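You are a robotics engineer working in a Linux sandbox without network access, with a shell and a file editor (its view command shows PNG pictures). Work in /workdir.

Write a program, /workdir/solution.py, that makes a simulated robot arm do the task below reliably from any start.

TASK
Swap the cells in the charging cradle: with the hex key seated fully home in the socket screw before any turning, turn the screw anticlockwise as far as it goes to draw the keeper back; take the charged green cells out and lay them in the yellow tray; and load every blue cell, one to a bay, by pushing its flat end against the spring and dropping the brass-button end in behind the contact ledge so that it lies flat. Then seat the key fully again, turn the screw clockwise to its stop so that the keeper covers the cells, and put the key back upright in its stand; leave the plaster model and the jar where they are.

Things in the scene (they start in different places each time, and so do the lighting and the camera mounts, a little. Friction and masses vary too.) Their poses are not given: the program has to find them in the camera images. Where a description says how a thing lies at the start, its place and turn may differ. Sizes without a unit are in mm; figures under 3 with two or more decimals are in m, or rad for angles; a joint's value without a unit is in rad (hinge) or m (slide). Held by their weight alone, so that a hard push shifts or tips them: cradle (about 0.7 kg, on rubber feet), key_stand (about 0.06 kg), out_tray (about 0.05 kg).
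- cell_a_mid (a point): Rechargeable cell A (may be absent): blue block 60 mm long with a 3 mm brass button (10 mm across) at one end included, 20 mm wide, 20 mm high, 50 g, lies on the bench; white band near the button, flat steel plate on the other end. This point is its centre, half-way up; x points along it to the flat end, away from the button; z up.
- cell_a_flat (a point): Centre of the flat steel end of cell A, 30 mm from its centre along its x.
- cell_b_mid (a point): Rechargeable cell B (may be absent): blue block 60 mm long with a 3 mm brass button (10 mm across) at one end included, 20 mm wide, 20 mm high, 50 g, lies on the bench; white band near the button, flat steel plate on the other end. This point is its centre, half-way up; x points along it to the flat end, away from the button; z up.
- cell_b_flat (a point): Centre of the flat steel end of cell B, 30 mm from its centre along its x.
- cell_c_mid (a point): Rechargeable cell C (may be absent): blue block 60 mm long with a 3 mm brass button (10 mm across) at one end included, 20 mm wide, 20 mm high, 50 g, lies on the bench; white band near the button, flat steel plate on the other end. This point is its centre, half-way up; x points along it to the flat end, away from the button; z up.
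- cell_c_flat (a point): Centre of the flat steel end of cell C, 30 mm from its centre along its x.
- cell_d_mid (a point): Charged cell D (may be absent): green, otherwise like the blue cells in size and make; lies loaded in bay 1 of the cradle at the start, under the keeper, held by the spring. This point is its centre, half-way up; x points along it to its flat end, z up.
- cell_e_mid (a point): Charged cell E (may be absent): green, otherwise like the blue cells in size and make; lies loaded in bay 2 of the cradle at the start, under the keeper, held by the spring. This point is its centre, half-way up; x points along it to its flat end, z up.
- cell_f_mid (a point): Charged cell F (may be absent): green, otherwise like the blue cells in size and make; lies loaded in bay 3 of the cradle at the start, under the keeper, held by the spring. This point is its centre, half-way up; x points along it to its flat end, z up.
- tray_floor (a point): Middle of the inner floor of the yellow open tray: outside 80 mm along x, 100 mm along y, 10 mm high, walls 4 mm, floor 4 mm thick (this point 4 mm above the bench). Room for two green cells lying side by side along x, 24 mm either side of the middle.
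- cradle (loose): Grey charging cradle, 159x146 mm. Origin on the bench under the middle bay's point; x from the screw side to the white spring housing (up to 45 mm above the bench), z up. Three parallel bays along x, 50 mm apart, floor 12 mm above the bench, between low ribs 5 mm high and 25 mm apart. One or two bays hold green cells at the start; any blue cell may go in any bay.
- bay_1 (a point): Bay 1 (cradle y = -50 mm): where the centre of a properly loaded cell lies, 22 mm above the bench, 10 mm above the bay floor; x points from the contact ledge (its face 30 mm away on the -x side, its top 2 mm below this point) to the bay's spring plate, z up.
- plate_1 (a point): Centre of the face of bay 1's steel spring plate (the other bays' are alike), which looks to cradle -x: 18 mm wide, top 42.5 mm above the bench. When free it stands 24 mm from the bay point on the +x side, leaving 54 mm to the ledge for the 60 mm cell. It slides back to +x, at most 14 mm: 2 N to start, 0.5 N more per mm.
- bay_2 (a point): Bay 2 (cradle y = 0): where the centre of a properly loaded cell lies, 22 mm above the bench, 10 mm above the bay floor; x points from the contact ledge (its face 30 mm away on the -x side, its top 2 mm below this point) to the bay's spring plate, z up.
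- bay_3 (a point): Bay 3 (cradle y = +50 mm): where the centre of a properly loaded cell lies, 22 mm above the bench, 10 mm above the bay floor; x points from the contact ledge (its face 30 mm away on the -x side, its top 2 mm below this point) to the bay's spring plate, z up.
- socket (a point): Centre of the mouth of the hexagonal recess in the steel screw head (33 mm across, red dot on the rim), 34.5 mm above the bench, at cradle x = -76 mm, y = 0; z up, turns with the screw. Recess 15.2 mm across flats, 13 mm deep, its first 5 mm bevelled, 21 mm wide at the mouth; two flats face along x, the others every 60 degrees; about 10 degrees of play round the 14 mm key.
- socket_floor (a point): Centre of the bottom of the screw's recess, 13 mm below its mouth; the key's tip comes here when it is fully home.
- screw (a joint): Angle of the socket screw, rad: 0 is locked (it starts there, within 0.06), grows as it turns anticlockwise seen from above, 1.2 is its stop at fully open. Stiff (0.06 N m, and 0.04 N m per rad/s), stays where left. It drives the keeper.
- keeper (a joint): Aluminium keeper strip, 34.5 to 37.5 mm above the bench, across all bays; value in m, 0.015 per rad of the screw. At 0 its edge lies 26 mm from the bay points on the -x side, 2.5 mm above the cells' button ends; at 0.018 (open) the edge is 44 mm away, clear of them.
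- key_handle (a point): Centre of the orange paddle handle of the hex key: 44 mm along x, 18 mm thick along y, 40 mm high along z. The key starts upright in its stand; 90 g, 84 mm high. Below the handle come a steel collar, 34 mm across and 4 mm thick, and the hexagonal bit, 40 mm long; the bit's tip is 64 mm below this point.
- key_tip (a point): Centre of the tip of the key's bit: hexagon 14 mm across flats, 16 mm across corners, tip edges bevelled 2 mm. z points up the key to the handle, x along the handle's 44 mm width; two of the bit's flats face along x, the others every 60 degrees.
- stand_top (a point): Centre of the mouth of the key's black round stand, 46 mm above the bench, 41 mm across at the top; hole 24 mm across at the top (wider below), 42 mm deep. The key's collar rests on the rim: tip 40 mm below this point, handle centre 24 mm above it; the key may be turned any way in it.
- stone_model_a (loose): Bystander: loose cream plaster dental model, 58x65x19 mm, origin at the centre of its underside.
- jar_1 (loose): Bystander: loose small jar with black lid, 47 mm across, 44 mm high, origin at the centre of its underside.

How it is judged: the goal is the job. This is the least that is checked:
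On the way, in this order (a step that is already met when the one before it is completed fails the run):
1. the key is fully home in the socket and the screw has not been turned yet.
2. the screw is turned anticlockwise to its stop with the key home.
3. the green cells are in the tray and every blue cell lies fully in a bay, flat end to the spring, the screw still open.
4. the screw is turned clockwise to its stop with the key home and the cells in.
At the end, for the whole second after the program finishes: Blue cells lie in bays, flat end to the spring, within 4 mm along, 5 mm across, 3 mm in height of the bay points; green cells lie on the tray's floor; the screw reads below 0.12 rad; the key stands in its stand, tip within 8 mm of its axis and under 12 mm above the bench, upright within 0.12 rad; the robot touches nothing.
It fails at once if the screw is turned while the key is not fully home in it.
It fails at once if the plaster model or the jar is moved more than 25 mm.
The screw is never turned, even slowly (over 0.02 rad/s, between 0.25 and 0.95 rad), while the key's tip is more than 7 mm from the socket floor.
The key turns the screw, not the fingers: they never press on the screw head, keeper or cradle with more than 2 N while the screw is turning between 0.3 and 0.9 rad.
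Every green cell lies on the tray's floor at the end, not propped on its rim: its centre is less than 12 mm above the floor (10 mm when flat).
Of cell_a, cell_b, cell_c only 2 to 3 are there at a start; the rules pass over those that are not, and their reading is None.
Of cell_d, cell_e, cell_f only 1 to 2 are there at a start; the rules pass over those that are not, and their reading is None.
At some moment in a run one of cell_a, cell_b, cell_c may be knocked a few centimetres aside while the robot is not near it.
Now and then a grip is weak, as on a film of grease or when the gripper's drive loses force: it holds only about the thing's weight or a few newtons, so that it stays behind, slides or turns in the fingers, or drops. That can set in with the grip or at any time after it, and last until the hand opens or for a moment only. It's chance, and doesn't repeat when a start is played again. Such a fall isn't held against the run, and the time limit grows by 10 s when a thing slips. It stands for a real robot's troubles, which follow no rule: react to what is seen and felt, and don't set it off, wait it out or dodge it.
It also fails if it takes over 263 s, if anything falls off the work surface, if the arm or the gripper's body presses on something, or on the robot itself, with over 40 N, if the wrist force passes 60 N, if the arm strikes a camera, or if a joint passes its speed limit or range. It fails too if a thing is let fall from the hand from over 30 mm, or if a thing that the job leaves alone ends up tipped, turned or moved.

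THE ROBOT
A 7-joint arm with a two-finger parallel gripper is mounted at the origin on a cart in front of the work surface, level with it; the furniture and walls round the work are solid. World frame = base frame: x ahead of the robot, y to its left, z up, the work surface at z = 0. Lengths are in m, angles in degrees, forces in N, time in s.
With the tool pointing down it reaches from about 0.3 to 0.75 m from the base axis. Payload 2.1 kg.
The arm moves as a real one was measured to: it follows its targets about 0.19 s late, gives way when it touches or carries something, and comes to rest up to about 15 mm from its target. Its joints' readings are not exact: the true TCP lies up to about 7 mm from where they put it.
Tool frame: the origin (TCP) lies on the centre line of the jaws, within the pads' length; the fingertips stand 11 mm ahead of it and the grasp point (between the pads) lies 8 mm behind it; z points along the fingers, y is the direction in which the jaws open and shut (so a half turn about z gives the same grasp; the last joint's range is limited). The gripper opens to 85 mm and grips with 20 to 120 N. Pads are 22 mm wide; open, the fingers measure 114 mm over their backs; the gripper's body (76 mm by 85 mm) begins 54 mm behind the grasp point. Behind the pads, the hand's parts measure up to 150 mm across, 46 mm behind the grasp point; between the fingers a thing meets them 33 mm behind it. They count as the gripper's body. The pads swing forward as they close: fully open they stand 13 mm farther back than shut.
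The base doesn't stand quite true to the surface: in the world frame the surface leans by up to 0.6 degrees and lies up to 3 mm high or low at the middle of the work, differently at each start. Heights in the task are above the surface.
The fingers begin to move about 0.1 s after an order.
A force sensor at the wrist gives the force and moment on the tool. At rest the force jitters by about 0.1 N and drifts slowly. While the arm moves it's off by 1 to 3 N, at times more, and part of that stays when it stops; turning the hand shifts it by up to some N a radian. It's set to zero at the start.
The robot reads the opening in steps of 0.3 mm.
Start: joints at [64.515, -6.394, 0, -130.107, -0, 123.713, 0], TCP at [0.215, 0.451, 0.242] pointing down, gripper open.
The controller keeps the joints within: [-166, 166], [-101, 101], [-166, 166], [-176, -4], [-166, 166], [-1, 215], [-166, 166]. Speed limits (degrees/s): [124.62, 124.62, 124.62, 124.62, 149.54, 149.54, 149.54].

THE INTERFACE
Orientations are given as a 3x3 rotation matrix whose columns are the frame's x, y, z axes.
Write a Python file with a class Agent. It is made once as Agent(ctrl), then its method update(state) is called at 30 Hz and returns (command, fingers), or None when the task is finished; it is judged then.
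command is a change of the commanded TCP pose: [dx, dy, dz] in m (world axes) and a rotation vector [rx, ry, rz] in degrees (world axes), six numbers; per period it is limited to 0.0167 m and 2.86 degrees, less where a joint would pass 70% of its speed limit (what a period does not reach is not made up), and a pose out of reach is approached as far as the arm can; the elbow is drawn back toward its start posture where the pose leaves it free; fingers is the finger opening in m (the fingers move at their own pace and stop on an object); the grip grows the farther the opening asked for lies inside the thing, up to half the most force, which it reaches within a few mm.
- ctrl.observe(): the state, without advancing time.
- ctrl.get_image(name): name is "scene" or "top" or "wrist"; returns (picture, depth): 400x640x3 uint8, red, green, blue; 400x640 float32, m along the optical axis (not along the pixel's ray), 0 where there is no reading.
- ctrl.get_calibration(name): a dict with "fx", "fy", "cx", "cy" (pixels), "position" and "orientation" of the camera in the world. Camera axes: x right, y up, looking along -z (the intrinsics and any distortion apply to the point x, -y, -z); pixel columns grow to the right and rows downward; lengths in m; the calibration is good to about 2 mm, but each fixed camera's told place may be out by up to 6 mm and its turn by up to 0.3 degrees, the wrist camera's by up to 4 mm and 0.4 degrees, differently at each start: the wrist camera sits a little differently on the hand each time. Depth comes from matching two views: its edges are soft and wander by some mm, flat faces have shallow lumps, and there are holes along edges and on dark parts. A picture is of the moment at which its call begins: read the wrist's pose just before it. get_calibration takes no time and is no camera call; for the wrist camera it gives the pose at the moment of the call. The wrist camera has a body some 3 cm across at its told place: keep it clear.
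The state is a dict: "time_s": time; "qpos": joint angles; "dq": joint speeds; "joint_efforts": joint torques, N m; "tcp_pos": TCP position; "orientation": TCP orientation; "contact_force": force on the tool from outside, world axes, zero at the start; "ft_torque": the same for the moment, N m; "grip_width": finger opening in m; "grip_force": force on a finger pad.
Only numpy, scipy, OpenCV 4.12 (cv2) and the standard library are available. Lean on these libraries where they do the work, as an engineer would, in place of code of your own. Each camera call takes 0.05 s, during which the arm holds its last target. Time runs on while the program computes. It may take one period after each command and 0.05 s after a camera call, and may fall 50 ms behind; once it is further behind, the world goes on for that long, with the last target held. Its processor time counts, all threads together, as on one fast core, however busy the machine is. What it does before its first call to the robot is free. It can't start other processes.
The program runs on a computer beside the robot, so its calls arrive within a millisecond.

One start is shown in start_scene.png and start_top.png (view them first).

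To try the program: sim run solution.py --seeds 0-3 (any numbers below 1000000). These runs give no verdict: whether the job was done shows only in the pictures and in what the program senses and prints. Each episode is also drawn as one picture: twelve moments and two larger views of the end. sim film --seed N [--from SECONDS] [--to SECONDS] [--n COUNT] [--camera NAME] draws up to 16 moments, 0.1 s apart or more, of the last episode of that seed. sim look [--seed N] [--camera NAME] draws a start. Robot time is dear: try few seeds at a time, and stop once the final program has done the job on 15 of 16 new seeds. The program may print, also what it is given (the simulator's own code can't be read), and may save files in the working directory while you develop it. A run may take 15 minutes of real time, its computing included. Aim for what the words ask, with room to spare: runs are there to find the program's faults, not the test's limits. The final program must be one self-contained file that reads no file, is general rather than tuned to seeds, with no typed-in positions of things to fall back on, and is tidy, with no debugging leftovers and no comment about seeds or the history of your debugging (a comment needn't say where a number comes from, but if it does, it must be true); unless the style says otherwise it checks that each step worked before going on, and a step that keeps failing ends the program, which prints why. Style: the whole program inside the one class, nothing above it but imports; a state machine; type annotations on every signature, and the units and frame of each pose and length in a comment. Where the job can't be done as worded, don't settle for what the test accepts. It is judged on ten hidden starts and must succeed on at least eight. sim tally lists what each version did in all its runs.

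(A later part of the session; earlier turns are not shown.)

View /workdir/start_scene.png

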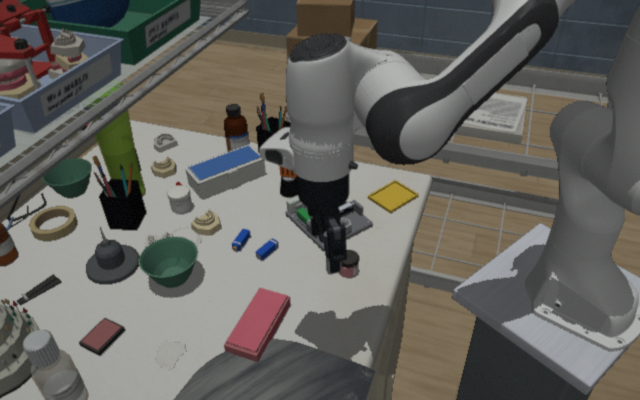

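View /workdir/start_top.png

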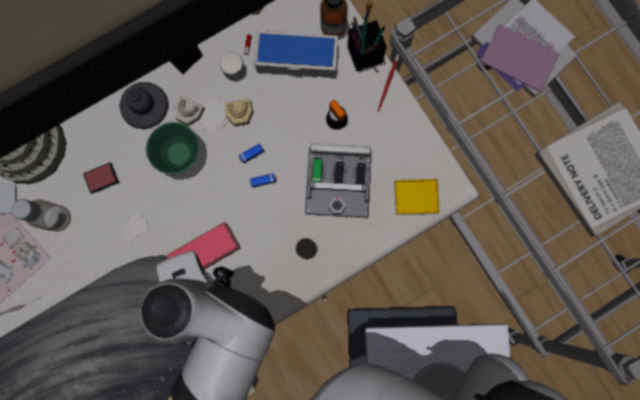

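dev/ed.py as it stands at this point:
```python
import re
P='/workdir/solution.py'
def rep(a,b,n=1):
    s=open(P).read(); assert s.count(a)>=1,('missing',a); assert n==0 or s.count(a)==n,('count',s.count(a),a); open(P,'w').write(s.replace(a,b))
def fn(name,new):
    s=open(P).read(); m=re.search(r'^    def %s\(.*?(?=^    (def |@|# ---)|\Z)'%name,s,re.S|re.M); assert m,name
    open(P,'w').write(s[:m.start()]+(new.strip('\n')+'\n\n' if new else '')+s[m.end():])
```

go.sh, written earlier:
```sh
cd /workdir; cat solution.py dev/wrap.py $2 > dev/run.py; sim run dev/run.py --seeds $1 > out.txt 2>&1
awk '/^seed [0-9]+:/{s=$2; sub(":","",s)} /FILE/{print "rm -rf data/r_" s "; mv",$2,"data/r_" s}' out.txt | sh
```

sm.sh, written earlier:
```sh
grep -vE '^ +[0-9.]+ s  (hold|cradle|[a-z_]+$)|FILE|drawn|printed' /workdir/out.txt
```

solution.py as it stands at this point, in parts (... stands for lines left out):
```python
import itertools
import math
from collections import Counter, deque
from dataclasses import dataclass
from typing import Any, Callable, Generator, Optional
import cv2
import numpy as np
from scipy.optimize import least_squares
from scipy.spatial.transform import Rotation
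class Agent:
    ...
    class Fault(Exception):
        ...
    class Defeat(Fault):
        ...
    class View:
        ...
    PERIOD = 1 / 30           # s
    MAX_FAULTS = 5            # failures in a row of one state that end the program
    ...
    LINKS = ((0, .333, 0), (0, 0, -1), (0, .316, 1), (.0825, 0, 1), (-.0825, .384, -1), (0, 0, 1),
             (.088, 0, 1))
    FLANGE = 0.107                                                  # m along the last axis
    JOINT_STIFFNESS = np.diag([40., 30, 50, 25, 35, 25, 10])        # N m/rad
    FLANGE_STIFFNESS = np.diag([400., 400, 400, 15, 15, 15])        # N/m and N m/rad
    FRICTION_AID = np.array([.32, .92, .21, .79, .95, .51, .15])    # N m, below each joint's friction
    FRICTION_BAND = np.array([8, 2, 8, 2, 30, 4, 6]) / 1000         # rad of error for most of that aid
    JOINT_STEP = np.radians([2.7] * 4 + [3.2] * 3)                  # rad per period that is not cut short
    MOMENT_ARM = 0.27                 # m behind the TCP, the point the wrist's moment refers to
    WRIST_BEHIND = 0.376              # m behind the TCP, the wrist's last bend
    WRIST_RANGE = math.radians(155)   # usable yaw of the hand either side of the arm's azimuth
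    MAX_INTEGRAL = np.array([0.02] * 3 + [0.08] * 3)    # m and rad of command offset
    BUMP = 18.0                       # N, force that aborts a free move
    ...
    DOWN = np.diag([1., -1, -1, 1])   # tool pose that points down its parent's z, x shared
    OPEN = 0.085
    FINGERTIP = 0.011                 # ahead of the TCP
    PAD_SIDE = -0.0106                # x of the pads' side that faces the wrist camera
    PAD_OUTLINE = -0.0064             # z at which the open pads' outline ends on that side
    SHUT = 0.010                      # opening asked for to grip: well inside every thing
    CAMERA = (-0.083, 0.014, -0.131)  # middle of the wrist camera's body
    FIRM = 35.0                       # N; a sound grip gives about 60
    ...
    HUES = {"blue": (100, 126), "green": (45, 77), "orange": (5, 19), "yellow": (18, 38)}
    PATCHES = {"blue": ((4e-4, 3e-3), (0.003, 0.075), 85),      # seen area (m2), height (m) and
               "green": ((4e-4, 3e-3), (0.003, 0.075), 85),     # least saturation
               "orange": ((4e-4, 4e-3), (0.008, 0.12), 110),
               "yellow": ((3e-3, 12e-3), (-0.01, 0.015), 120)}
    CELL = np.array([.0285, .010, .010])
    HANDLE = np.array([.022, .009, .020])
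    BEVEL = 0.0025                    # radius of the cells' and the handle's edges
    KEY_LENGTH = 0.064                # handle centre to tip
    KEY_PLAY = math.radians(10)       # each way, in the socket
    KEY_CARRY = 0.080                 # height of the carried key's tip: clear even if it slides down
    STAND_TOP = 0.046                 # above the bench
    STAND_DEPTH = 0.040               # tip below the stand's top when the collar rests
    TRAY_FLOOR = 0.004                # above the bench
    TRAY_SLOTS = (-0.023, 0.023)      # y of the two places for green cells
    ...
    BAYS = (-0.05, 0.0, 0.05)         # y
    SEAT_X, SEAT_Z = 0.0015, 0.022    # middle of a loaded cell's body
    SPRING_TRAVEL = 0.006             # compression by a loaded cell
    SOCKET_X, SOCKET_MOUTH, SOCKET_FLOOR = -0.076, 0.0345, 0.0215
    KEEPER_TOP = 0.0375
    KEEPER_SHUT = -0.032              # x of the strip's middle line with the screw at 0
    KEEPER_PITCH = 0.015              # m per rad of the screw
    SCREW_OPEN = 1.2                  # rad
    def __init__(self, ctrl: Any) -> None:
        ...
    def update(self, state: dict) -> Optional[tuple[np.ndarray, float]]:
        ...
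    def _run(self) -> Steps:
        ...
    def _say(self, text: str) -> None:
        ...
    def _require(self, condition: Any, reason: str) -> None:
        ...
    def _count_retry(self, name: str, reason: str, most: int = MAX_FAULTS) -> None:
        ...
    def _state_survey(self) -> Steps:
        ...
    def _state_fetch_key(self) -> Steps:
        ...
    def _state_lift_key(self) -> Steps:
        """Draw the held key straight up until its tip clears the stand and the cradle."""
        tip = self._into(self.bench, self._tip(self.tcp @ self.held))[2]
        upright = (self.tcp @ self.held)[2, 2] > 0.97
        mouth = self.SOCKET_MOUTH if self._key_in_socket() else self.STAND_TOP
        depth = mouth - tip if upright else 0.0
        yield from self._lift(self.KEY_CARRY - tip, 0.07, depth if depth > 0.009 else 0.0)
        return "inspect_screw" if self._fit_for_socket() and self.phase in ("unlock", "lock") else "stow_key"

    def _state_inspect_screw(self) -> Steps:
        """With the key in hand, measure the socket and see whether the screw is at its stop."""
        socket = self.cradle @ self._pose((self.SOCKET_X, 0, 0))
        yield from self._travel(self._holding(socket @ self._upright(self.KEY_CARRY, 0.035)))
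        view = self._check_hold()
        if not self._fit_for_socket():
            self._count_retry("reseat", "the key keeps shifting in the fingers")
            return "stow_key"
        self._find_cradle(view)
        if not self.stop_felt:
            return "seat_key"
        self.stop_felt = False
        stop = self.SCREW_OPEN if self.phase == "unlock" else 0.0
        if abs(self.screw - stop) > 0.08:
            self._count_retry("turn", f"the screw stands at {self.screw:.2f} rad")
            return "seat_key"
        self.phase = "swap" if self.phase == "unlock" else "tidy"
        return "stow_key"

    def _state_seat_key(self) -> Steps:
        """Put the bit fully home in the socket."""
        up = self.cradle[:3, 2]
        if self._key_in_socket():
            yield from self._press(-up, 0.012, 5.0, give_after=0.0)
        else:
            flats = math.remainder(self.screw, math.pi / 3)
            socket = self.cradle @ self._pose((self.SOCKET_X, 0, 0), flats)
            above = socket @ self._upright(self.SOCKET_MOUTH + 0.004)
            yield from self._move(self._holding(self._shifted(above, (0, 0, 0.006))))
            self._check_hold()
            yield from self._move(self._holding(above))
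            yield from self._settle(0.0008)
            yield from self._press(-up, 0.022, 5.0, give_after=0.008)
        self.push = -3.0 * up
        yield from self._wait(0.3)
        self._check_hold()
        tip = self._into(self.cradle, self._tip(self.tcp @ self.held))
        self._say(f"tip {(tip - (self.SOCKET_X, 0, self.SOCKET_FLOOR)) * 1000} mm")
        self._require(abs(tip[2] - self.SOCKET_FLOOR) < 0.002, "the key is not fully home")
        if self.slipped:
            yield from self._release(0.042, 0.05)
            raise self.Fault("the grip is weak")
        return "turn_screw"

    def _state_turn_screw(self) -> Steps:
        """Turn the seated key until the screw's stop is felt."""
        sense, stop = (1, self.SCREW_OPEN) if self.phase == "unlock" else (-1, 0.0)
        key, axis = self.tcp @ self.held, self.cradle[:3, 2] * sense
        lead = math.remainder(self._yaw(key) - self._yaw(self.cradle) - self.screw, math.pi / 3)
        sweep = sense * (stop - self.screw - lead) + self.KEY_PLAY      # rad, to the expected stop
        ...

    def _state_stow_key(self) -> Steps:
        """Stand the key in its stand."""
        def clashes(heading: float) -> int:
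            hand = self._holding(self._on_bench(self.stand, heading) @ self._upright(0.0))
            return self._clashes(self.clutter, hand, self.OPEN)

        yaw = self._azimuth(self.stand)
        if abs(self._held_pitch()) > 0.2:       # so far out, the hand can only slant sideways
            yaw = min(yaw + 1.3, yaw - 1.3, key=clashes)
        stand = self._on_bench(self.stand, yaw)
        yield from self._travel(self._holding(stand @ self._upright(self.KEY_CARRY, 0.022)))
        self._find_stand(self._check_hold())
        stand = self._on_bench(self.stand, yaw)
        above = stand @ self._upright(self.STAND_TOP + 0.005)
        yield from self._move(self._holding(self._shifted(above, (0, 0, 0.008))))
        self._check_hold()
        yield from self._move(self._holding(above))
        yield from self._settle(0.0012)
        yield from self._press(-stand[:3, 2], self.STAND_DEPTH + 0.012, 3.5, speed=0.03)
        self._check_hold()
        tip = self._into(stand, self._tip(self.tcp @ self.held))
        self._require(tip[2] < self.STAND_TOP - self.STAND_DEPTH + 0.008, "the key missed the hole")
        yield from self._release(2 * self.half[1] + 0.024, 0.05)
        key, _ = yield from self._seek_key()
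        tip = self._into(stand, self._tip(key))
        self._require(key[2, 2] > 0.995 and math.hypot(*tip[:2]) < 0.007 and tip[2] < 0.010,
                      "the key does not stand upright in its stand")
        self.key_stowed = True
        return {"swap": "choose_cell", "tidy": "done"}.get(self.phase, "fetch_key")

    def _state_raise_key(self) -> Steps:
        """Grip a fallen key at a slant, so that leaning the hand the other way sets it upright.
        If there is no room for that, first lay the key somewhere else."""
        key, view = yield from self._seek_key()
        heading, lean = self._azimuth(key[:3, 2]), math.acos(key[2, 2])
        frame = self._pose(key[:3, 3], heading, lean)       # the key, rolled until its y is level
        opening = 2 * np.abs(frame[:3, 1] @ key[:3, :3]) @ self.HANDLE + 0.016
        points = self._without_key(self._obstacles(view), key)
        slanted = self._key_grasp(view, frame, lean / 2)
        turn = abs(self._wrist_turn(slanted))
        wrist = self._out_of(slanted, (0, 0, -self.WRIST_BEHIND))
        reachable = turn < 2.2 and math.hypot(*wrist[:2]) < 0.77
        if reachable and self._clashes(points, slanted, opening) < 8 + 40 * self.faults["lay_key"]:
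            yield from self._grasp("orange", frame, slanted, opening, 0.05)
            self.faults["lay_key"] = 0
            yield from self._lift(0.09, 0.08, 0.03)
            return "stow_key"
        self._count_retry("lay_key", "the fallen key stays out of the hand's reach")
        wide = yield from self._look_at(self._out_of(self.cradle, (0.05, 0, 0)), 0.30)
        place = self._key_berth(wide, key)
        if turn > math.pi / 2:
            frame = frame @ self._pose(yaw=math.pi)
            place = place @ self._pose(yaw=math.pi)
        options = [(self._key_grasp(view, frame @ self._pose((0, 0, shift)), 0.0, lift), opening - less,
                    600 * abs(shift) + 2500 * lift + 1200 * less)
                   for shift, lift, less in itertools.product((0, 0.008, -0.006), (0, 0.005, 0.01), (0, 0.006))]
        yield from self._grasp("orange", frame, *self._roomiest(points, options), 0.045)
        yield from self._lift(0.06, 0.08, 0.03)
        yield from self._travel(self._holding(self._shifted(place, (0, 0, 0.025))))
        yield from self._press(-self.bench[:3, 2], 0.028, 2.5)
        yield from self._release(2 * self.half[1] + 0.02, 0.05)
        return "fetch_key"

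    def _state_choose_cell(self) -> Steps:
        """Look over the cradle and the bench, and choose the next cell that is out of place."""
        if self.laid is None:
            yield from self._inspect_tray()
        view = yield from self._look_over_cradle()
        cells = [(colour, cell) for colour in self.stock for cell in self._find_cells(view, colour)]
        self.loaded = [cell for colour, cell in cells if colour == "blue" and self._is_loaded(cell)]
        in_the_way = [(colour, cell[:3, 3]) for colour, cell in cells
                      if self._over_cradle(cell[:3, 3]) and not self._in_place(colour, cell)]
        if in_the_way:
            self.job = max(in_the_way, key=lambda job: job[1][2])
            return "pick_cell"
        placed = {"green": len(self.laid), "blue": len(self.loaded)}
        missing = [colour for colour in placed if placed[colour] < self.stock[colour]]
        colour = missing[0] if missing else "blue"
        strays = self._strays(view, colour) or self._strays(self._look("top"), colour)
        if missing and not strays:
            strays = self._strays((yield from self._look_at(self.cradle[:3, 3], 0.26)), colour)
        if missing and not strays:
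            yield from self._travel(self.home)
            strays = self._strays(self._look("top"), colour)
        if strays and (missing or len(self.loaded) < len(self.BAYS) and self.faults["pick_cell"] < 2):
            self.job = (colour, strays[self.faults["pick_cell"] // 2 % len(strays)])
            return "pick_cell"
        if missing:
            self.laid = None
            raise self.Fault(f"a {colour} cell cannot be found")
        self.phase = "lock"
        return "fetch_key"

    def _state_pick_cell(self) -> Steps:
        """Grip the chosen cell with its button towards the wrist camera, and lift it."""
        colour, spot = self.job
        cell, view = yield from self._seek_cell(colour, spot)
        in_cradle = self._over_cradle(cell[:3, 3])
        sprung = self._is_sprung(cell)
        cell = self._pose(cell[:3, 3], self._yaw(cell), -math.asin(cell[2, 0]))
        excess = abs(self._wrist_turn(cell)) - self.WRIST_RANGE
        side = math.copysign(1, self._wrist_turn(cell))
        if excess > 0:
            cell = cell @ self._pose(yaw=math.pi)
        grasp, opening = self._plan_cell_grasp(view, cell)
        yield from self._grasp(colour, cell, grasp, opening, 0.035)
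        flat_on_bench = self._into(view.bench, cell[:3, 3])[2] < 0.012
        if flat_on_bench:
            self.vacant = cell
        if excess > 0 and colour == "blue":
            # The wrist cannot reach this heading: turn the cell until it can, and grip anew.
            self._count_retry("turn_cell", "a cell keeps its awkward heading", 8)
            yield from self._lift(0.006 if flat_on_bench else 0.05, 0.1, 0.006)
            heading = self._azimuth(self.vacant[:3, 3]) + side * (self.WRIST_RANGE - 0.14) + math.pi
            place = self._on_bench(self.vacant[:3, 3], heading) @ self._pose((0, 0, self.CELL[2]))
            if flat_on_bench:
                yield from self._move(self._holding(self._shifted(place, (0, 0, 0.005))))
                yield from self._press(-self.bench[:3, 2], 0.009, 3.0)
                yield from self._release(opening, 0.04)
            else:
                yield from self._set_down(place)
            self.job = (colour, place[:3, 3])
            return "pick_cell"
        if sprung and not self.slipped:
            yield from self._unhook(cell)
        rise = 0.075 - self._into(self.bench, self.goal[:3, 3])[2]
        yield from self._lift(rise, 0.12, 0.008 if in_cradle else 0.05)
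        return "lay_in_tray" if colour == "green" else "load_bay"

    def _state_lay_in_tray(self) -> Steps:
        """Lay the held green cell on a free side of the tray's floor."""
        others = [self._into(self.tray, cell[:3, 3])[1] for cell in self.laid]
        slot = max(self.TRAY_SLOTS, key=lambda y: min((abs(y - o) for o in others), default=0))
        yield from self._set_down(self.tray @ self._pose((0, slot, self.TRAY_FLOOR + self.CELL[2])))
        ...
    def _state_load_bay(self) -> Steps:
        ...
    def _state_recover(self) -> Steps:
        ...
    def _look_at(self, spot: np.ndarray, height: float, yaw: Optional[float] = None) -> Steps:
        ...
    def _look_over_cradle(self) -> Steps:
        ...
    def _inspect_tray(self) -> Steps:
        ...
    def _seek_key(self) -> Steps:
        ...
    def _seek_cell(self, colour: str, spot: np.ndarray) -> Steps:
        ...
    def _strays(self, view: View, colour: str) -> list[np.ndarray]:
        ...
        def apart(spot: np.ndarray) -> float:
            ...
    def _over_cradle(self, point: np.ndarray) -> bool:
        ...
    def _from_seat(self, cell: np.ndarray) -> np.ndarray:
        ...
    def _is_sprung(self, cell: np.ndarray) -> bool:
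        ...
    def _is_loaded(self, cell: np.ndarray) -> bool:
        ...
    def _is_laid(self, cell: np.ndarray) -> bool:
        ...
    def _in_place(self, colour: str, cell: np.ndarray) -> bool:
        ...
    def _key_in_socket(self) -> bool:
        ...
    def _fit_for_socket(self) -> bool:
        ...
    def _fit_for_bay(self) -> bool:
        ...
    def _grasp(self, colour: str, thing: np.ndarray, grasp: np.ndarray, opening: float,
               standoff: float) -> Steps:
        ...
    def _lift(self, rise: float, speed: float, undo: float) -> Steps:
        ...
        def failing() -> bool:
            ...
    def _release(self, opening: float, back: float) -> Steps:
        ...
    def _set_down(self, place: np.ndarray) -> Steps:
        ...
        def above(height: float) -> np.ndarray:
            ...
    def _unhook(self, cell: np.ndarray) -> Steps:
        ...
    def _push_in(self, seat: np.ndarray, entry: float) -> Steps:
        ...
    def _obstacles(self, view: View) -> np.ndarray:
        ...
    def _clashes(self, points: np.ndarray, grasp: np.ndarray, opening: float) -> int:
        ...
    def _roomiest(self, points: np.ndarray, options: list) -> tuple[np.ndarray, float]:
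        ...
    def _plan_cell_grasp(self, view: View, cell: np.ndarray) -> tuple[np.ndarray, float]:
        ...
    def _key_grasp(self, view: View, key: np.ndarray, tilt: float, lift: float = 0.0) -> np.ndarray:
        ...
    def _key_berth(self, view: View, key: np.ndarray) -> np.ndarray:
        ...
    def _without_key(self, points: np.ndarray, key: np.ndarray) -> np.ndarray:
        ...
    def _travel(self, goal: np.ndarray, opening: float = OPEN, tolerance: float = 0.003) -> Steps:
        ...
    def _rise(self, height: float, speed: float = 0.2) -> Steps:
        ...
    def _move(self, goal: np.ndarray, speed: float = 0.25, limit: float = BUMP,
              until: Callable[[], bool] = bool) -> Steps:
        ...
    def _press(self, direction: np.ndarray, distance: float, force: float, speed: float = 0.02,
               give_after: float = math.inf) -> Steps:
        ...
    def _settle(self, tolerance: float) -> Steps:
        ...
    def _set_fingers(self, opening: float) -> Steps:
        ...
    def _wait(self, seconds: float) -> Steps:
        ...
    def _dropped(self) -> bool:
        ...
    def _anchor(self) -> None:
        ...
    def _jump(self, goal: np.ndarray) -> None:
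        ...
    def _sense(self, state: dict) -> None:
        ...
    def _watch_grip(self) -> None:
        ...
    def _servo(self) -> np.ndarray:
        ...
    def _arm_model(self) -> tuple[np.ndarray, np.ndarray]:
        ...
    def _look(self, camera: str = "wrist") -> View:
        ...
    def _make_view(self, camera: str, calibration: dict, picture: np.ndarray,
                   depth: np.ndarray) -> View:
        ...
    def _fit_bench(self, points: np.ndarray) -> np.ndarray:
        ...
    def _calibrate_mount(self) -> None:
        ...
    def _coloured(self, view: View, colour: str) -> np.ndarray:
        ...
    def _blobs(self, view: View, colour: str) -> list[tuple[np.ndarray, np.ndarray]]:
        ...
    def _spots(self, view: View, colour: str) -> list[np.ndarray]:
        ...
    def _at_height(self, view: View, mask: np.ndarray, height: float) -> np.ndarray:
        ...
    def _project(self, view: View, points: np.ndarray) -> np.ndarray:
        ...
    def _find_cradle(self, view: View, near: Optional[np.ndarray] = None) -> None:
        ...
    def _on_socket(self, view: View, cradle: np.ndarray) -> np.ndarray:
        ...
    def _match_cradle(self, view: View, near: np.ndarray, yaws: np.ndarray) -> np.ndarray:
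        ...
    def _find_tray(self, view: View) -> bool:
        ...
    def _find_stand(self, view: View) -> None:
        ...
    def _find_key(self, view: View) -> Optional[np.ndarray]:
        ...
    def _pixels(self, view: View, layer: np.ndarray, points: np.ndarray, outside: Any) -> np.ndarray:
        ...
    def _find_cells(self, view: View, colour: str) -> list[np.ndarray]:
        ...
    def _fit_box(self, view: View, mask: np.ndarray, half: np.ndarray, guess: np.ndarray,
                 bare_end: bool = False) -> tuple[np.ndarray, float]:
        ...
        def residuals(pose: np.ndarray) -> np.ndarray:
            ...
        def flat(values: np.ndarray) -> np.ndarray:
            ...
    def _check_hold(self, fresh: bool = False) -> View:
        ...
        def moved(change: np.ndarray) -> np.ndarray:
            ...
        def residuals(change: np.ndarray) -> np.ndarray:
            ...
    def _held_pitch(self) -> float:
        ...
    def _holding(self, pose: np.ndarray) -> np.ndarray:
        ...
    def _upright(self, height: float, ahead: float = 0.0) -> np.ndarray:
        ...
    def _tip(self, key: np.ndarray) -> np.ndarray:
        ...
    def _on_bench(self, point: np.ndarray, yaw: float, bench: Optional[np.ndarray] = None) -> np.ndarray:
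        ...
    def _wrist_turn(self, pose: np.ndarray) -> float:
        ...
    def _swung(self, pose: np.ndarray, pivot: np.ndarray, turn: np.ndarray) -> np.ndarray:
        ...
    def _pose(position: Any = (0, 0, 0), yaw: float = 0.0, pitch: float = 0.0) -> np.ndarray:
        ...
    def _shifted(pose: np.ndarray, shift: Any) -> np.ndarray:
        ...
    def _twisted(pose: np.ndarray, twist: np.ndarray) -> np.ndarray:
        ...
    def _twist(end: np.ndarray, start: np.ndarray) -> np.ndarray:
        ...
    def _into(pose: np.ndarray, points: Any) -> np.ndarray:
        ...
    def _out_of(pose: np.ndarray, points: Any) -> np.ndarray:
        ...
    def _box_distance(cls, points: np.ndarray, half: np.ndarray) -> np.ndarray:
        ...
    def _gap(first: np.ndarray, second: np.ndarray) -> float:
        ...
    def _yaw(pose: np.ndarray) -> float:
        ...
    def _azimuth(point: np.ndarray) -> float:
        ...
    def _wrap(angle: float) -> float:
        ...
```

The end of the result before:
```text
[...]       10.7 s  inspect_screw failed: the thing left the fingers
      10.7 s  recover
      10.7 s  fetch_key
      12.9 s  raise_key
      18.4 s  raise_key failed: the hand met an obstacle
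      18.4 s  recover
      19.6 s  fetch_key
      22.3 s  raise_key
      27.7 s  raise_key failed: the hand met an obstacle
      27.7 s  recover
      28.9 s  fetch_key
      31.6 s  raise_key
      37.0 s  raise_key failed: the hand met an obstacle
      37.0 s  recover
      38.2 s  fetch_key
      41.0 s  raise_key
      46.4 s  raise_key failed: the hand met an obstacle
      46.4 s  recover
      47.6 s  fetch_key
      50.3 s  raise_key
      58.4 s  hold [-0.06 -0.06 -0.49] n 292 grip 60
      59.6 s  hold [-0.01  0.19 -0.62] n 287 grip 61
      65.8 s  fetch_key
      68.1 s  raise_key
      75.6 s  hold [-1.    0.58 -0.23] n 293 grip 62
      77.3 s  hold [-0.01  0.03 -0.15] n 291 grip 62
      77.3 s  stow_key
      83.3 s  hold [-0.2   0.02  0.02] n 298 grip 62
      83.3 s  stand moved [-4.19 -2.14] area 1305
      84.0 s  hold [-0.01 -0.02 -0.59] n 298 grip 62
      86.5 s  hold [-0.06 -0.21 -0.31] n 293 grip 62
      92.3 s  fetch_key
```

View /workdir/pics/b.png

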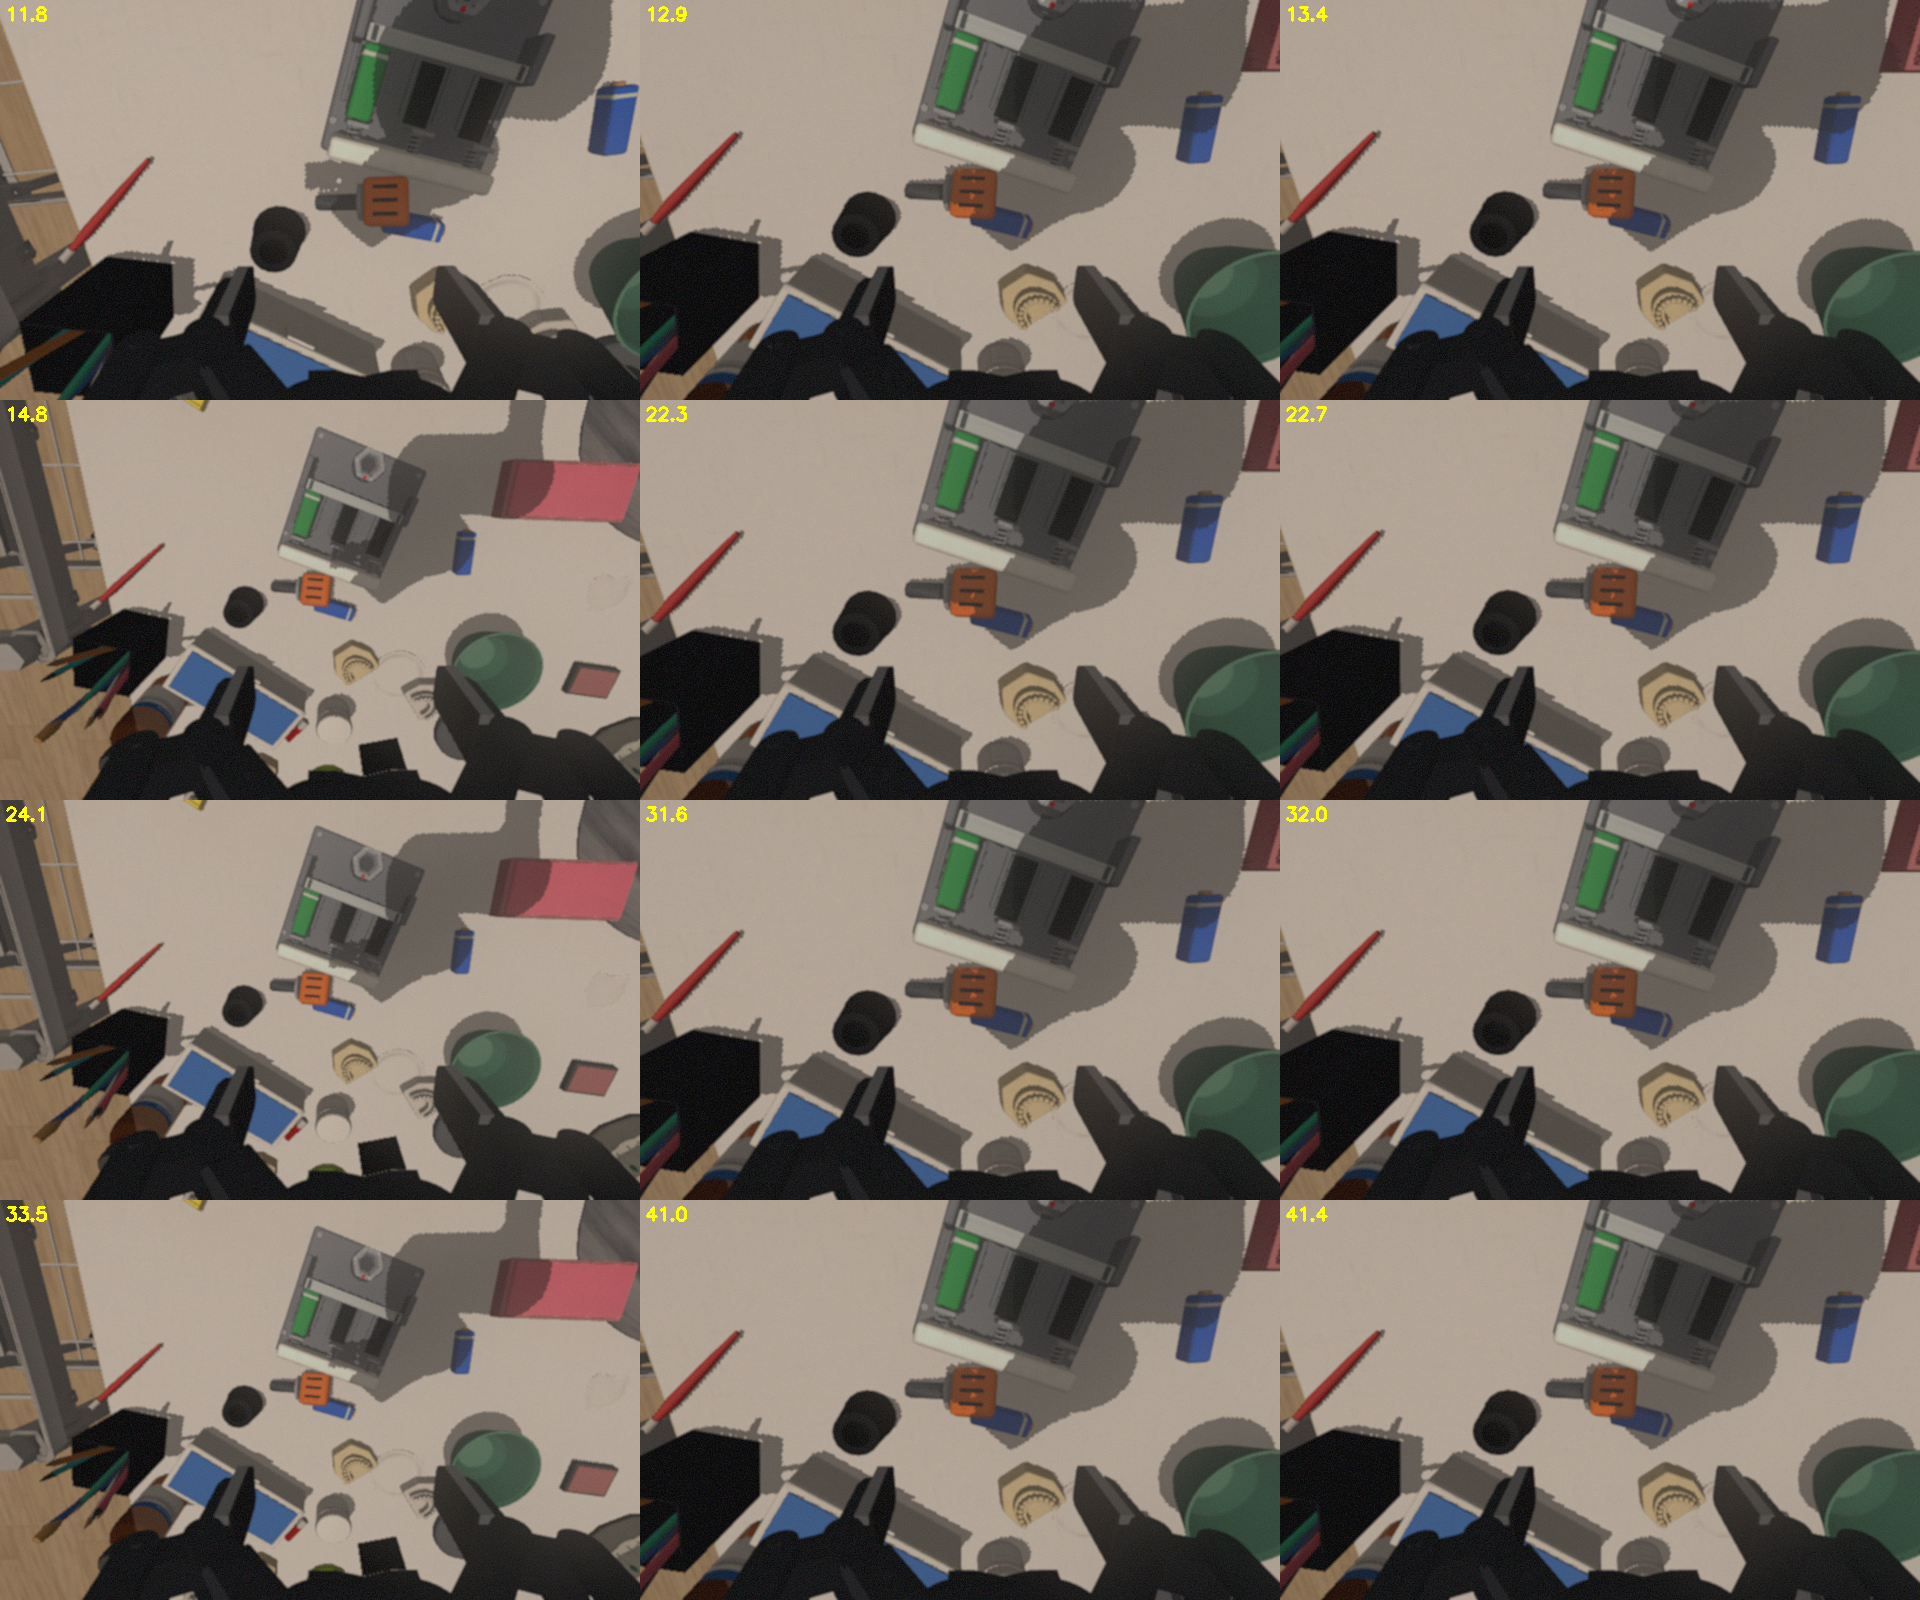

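```bash
cd /workdir/dev && cat > e16.py <<'E'
from ed import *
rep('''        sprung = self._is_sprung(cell)
''','''        sprung, rolled = self._is_sprung(cell), abs(cell[2, 1]) > 0.1
''')
rep('''        if excess > 0 and colour == "blue":
            # The wrist cannot reach this heading: turn the cell until it can, and grip anew.
            self._count_retry("turn_cell", "a cell keeps its awkward heading", 8)
            yield from self._lift(0.006 if flat_on_bench else 0.05, 0.1, 0.006)
            heading = self._azimuth(self.vacant[:3, 3]) + side * (self.WRIST_RANGE - 0.14) + math.pi
            place = self._on_bench(self.vacant[:3, 3], heading) @ self._pose((0, 0, self.CELL[2]))
''','''        if sprung and not self.slipped:
            yield from self._unhook(cell)
        if colour == "blue" and (excess > 0 or rolled):
            # Lay the cell flat on the bench at a heading the wrist can reach, and grip it anew.
            self._count_retry("relay_cell", "a cell keeps lying awkwardly", 8)
            yield from self._lift(0.006 if flat_on_bench else 0.05, 0.1, 0.006)
            heading = self._yaw(self.vacant)
            if excess > 0:
                heading = self._azimuth(self.vacant[:3, 3]) + side * (self.WRIST_RANGE - 0.14) + math.pi
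            place = self._on_bench(self.vacant[:3, 3], heading) @ self._pose((0, 0, self.CELL[2]))
''')
rep('''            return "pick_cell"
        if sprung and not self.slipped:
            yield from self._unhook(cell)
''','''            return "pick_cell"
''')
rep('''        yaw = self._azimuth(self.stand)
        if abs(self._held_pitch()) > 0.2:       # so far out, the hand can only slant sideways
            yaw = min(yaw + 1.3, yaw - 1.3, key=clashes)
''','''        yaw, slant = self._azimuth(self.stand), self._held_pitch()
        if abs(slant) > 0.2:        # so far out, the hand can only lean sideways and a little inwards
            aside = math.pi / 2 + math.copysign(0.27, slant)
            yaw = min(yaw + aside, yaw - aside, key=clashes)
''')
rep('''        self._find_stand(self._check_hold())
''','''        view = self._check_hold()
        if abs(slant) < 0.5:        # a flatter view of the rim misleads
            self._find_stand(view)
''')
rep('''        heading, lean = self._azimuth(key[:3, 2])''','''        self._find_stand(view)
        heading, lean = self._azimuth(key[:3, 2])''')
E
python3 e16.py; cat > inj2.py <<'E'

import random as _r
_B2=Agent
class Agent(_B2):
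    def __init__(s,ctrl):
        super().__init__(ctrl); s._todo={'turn_screw':_r.uniform(.3,2.8),'_unhook':_r.uniform(.1,1.2),'_push_in':_r.uniform(0,1.8),_r.choice(['stow_key','inspect_screw']):_r.uniform(.2,1.5),'load_bay':_r.uniform(.1,1)}; s._cur=None; s._t0=0; s._weak=0
    def _mark(s,t): s._cur=t; s._t0=s.state['time_s']
    def _unhook(s,*a): s._mark('_unhook'); return super()._unhook(*a)
    def _push_in(s,*a): s._mark('_push_in'); return super()._push_in(*a)
    def _say(s,t):
        if t.replace('_','').isalpha(): s._mark(t)
        super()._say(t)
    def update(s,st):
        r=super().update(st)
        if r is None: return r
        if s._cur in s._todo and s.carried and not s._weak and st['time_s']-s._t0>s._todo[s._cur]:
            del s._todo[s._cur]; s._weak=2*s.half[1]-.0004; s._say('INJECT WEAK in %s after %.1f'%(s._cur,st['time_s']-s._t0)); s._k=0
        if r[1]>.02: s._weak=0
        if s._weak:
            s._k+=1
            if s._k>8: s._weak+=np.clip((st['grip_force']-2.5)*2e-6,-1e-5,3e-5)
            if s._k%30==0: s._say('weak force %.1f'%st['grip_force'])
            return r[0],s._weak
        return r
E
cd ..; sh dev/go.sh 7-10 dev/inj2.py; sh dev/sm.sh
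```

```text
seed 7: ran (150.94 s, 0.64 s of it while the program computed)
  peaks (forces smoothed over 0.04 s; joint_speed as a share of its limit): {'wrist_N': 9.36, 'joint_speed': 0.51}
      14.6 s  tip [-0.6  -0.11  0.99] mm
      15.5 s  INJECT WEAK in turn_screw after 0.9
      15.6 s  WEAK True 32.4 w 17.7
      16.4 s  weak force 3.5
      17.4 s  weak force 2.9
      18.4 s  weak force 4.1
      18.5 s  turned 84.3 of 75.0 degrees, ending at 0.066 + 0.046 N m give [-7.22 -3.05 -0.2 ]
      19.4 s  the held thing has moved in the fingers
      19.4 s  weak force 0.0
      19.8 s  WEAK False 0.2 w 18.1
      20.9 s  lift_key failed: the grip is weak
      30.5 s  INJECT WEAK in stow_key after 1.5
      30.6 s  WEAK True 31.5 w 17.7
      30.7 s  stand moved [-0.72 -0.17] area 1208
      31.5 s  weak force 2.3
      32.5 s  weak force 2.3
      33.5 s  weak force 2.3
      34.4 s  WEAK False 2.4 w 18.1
      43.7 s  INJECT WEAK in _unhook after 0.4
      43.9 s  WEAK True 12.8 w 19.6
      44.7 s  weak force 4.8
      45.2 s  the held thing has moved in the fingers
      45.5 s  WEAK False 2.9 w 19.9
      46.7 s  pick_cell failed: the grip is weak
      85.4 s  INJECT WEAK in load_bay after 0.6
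      85.5 s  WEAK True 13.0 w 19.6
      86.3 s  weak force 5.1
      87.3 s  weak force 2.9
      88.3 s  weak force 2.6
      89.3 s  weak force 2.5
      90.4 s  weak force 2.5
      91.4 s  weak force 1.3
      91.8 s  WEAK False 1.5 w 19.9
      92.9 s  load_bay failed: the grip is too weak for the spring
     102.3 s  INJECT WEAK in _push_in after 1.7
     102.5 s  WEAK True 13.3 w 19.6
     102.7 s  cell at [1.36 0.44 1.19] mm after 2.07
     103.1 s  WEAK False 6.4 w 19.9
     120.5 s  cell at [ 1.87 -0.17  0.77] mm after 2.10
     134.4 s  tip [-0.69  0.44  1.01] mm
     138.5 s  turned 89.5 of 80.2 degrees, ending at 0.047 + 0.050 N m give [-6.69  1.41 -0.15]
     143.9 s  stand moved [-0.89 -0.16] area 1243
     149.5 s  finished: cells swapped, keeper shut, key in its stand
seed 8: ran (153.95 s, 0.62 s of it while the program computed)
  peaks (forces smoothed over 0.04 s; joint_speed as a share of its limit): {'wrist_N': 9.79, 'joint_speed': 0.46}
      14.1 s  tip [-0.4   0.53  0.37] mm
      16.8 s  INJECT WEAK in turn_screw after 2.8
      17.0 s  WEAK True 31.9 w 17.7
      17.8 s  weak force 3.4
      18.3 s  turned 87.7 of 75.5 degrees, ending at 0.071 + 0.046 N m give [-5.63 -2.87 -0.07]
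      18.8 s  weak force 1.7
      19.2 s  the held thing has moved in the fingers
      19.6 s  WEAK False 1.0 w 18.1
      20.8 s  lift_key failed: the grip is weak
      29.2 s  INJECT WEAK in stow_key after 0.5
      29.3 s  WEAK True 31.1 w 17.7
      30.1 s  weak force 2.3
      30.4 s  stand moved [-0.79 -0.05] area 1199
      31.2 s  weak force 2.3
      32.2 s  weak force 2.3
      33.2 s  weak force 2.4
      33.9 s  WEAK False 2.5 w 18.1
      44.0 s  INJECT WEAK in _unhook after 0.3
      44.1 s  WEAK True 12.8 w 19.6
      44.9 s  weak force 4.7
      45.6 s  the held thing has moved in the fingers
      45.9 s  WEAK False 2.7 w 19.9
      47.1 s  pick_cell failed: the grip is weak
      80.9 s  INJECT WEAK in load_bay after 0.8
      81.0 s  WEAK True 12.6 w 19.6
      81.8 s  weak force 4.9
      82.8 s  weak force 2.8
      83.8 s  weak force 2.5
      84.8 s  weak force 2.5
      85.9 s  weak force 2.5
      86.9 s  weak force 2.3
      87.4 s  WEAK False 2.3 w 19.9
      88.4 s  load_bay failed: the grip is too weak for the spring
      98.1 s  INJECT WEAK in _push_in after 1.8
      98.3 s  WEAK True 12.9 w 19.6
      98.4 s  cell at [1.44 0.42 0.96] mm after 2.07
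      98.8 s  WEAK False 7.7 w 19.9
     106.1 s  WEAK True 27.2 w 19.3
     106.8 s  WEAK False 11.3 w 19.6
     108.0 s  pick_cell failed: the grip is weak
     124.2 s  cell at [1.48 0.24 1.  ] mm after 2.07
     137.6 s  tip [-0.78  0.42  0.46] mm
     141.6 s  turned 86.6 of 77.7 degrees, ending at 0.064 + 0.048 N m give [-5.36 -0.07 -0.07]
     147.0 s  stand moved [-1.52  0.1 ] area 1186
     152.5 s  finished: cells swapped, keeper shut, key in its stand
seed 9: ran (151.49 s, 0.56 s of it while the program computed)
  peaks (forces smoothed over 0.04 s; joint_speed as a share of its limit): {'wrist_N': 9.57, 'joint_speed': 0.61}
      14.4 s  tip [0.79 0.54 0.46] mm
      15.1 s  INJECT WEAK in turn_screw after 0.6
      15.2 s  WEAK True 31.8 w 17.7
      16.0 s  weak force 3.5
      17.0 s  weak force 2.7
      18.0 s  weak force 2.6
      18.6 s  turned 88.6 of 77.3 degrees, ending at 0.068 + 0.046 N m give [ 6.63 -1.65  0.03]
      19.0 s  weak force 0.2
      19.9 s  WEAK False 2.7 w 18.1
      21.1 s  lift_key failed: the grip is weak
      30.2 s  INJECT WEAK in stow_key after 0.6
      30.3 s  WEAK True 31.4 w 17.7
      31.1 s  weak force 2.3
      31.4 s  stand moved [-0.74 -0.38] area 1235
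      32.2 s  weak force 2.2
      33.2 s  weak force 2.2
      34.2 s  weak force 2.4
      35.2 s  weak force 2.9
      35.6 s  WEAK False 2.5 w 18.1
      45.0 s  INJECT WEAK in _unhook after 0.1
      45.2 s  WEAK True 12.7 w 19.6
      46.0 s  weak force 4.8
      46.9 s  the held thing has moved in the fingers
      47.1 s  weak force 3.2
      47.2 s  WEAK False 3.0 w 19.9
      48.4 s  pick_cell failed: the grip is weak
      69.7 s  INJECT WEAK in load_bay after 0.8
      69.9 s  WEAK True 12.9 w 19.6
      70.7 s  weak force 4.8
      71.7 s  weak force 2.7
      72.5 s  WEAK False 2.5 w 19.9
      73.5 s  load_bay failed: the grip is too weak for the spring
      82.6 s  INJECT WEAK in _push_in after 1.0
      82.8 s  WEAK True 12.8 w 19.6
      83.6 s  weak force 4.9
      83.7 s  cell at [ 1.81 -0.08  0.71] mm after 2.10
      84.1 s  WEAK False 3.2 w 19.9
     107.4 s  cell at [ 1.62 -0.09  0.96] mm after 2.07
     120.6 s  cell at [1.63 0.18 1.07] mm after 2.07
     134.4 s  tip [0.5  1.04 0.48] mm
     138.5 s  turned 87.4 of 77.7 degrees, ending at 0.100 + 0.048 N m give [-4.42 -0.07 -0.01]
     144.4 s  stand moved [-0.54 -0.31] area 1225
     150.0 s  finished: cells swapped, keeper shut, key in its stand
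seed 10: ran (177.34 s, 1.26 s of it while the program computed)
  peaks (forces smoothed over 0.04 s; joint_speed as a share of its limit): {'wrist_N': 10.63, 'joint_speed': 0.56}
       8.8 s  WEAK True 36.8 w 17.4
       9.1 s  the held thing has moved in the fingers
       9.4 s  WEAK False 22.5 w 17.7
      10.6 s  lift_key failed: the grip is weak
      18.6 s  INJECT WEAK in inspect_screw after 1.0
      18.8 s  WEAK True 32.0 w 17.7
      19.6 s  weak force 2.6
      20.6 s  weak force 2.3
      21.6 s  weak force 2.7
      22.2 s  tip [1.48 1.2  0.92] mm
      22.5 s  WEAK False 2.3 w 18.1
      23.8 s  seat_key failed: the grip is weak
      28.7 s  tip [1.13 0.98 1.11] mm
      29.9 s  INJECT WEAK in turn_screw after 1.2
      30.1 s  WEAK True 32.8 w 17.7
      30.9 s  weak force 3.9
      31.9 s  weak force 3.3
      32.8 s  turned 87.4 of 77.4 degrees, ending at 0.077 + 0.045 N m give [-8.8   2.88 -0.07]
      32.9 s  weak force 4.0
      33.9 s  weak force 1.4
      34.1 s  WEAK False 0.8 w 18.1
      35.3 s  lift_key failed: the grip is weak
      45.5 s  stand moved [-0.98 -1.07] area 1155
      59.2 s  WEAK True 22.5 w 19.3
      60.0 s  INJECT WEAK in _unhook after 1.0
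      60.9 s  the held thing has moved in the fingers
      61.0 s  weak force 5.0
      61.2 s  WEAK False 4.1 w 19.9
      62.4 s  pick_cell failed: the grip is weak
      88.2 s  INJECT WEAK in load_bay after 0.6
      88.3 s  WEAK True 13.5 w 19.6
      89.1 s  weak force 5.0
      90.2 s  weak force 2.8
      91.2 s  weak force 2.6
      91.8 s  WEAK False 1.5 w 19.9
      92.9 s  load_bay failed: the grip is too weak for the spring
     101.7 s  INJECT WEAK in _push_in after 0.7
     101.8 s  WEAK True 13.5 w 19.6
     102.7 s  weak force 4.8
     103.3 s  cell at [ 3.22 -0.07  1.15] mm after 2.30
     103.7 s  weak force 3.3
     103.7 s  WEAK False 3.2 w 19.9
     105.6 s  load_bay failed: the cell does not lie flat in its bay
     117.1 s  cell at [1.44 0.11 0.85] mm after 2.07
     131.9 s  cell at [1.52 0.39 0.97] mm after 2.07
     147.3 s  cell at [ 1.6  -0.26  0.87] mm after 2.07
     160.8 s  tip [0.31 1.02 0.93] mm
     165.1 s  turned 89.1 of 78.0 degrees, ending at 0.060 + 0.049 N m give [-3.6  -0.19 -0.03]
     170.3 s  stand moved [-1.18  1.23] area 1191
     175.8 s  finished: cells swapped, keeper shut, key in its stand
4 run
```

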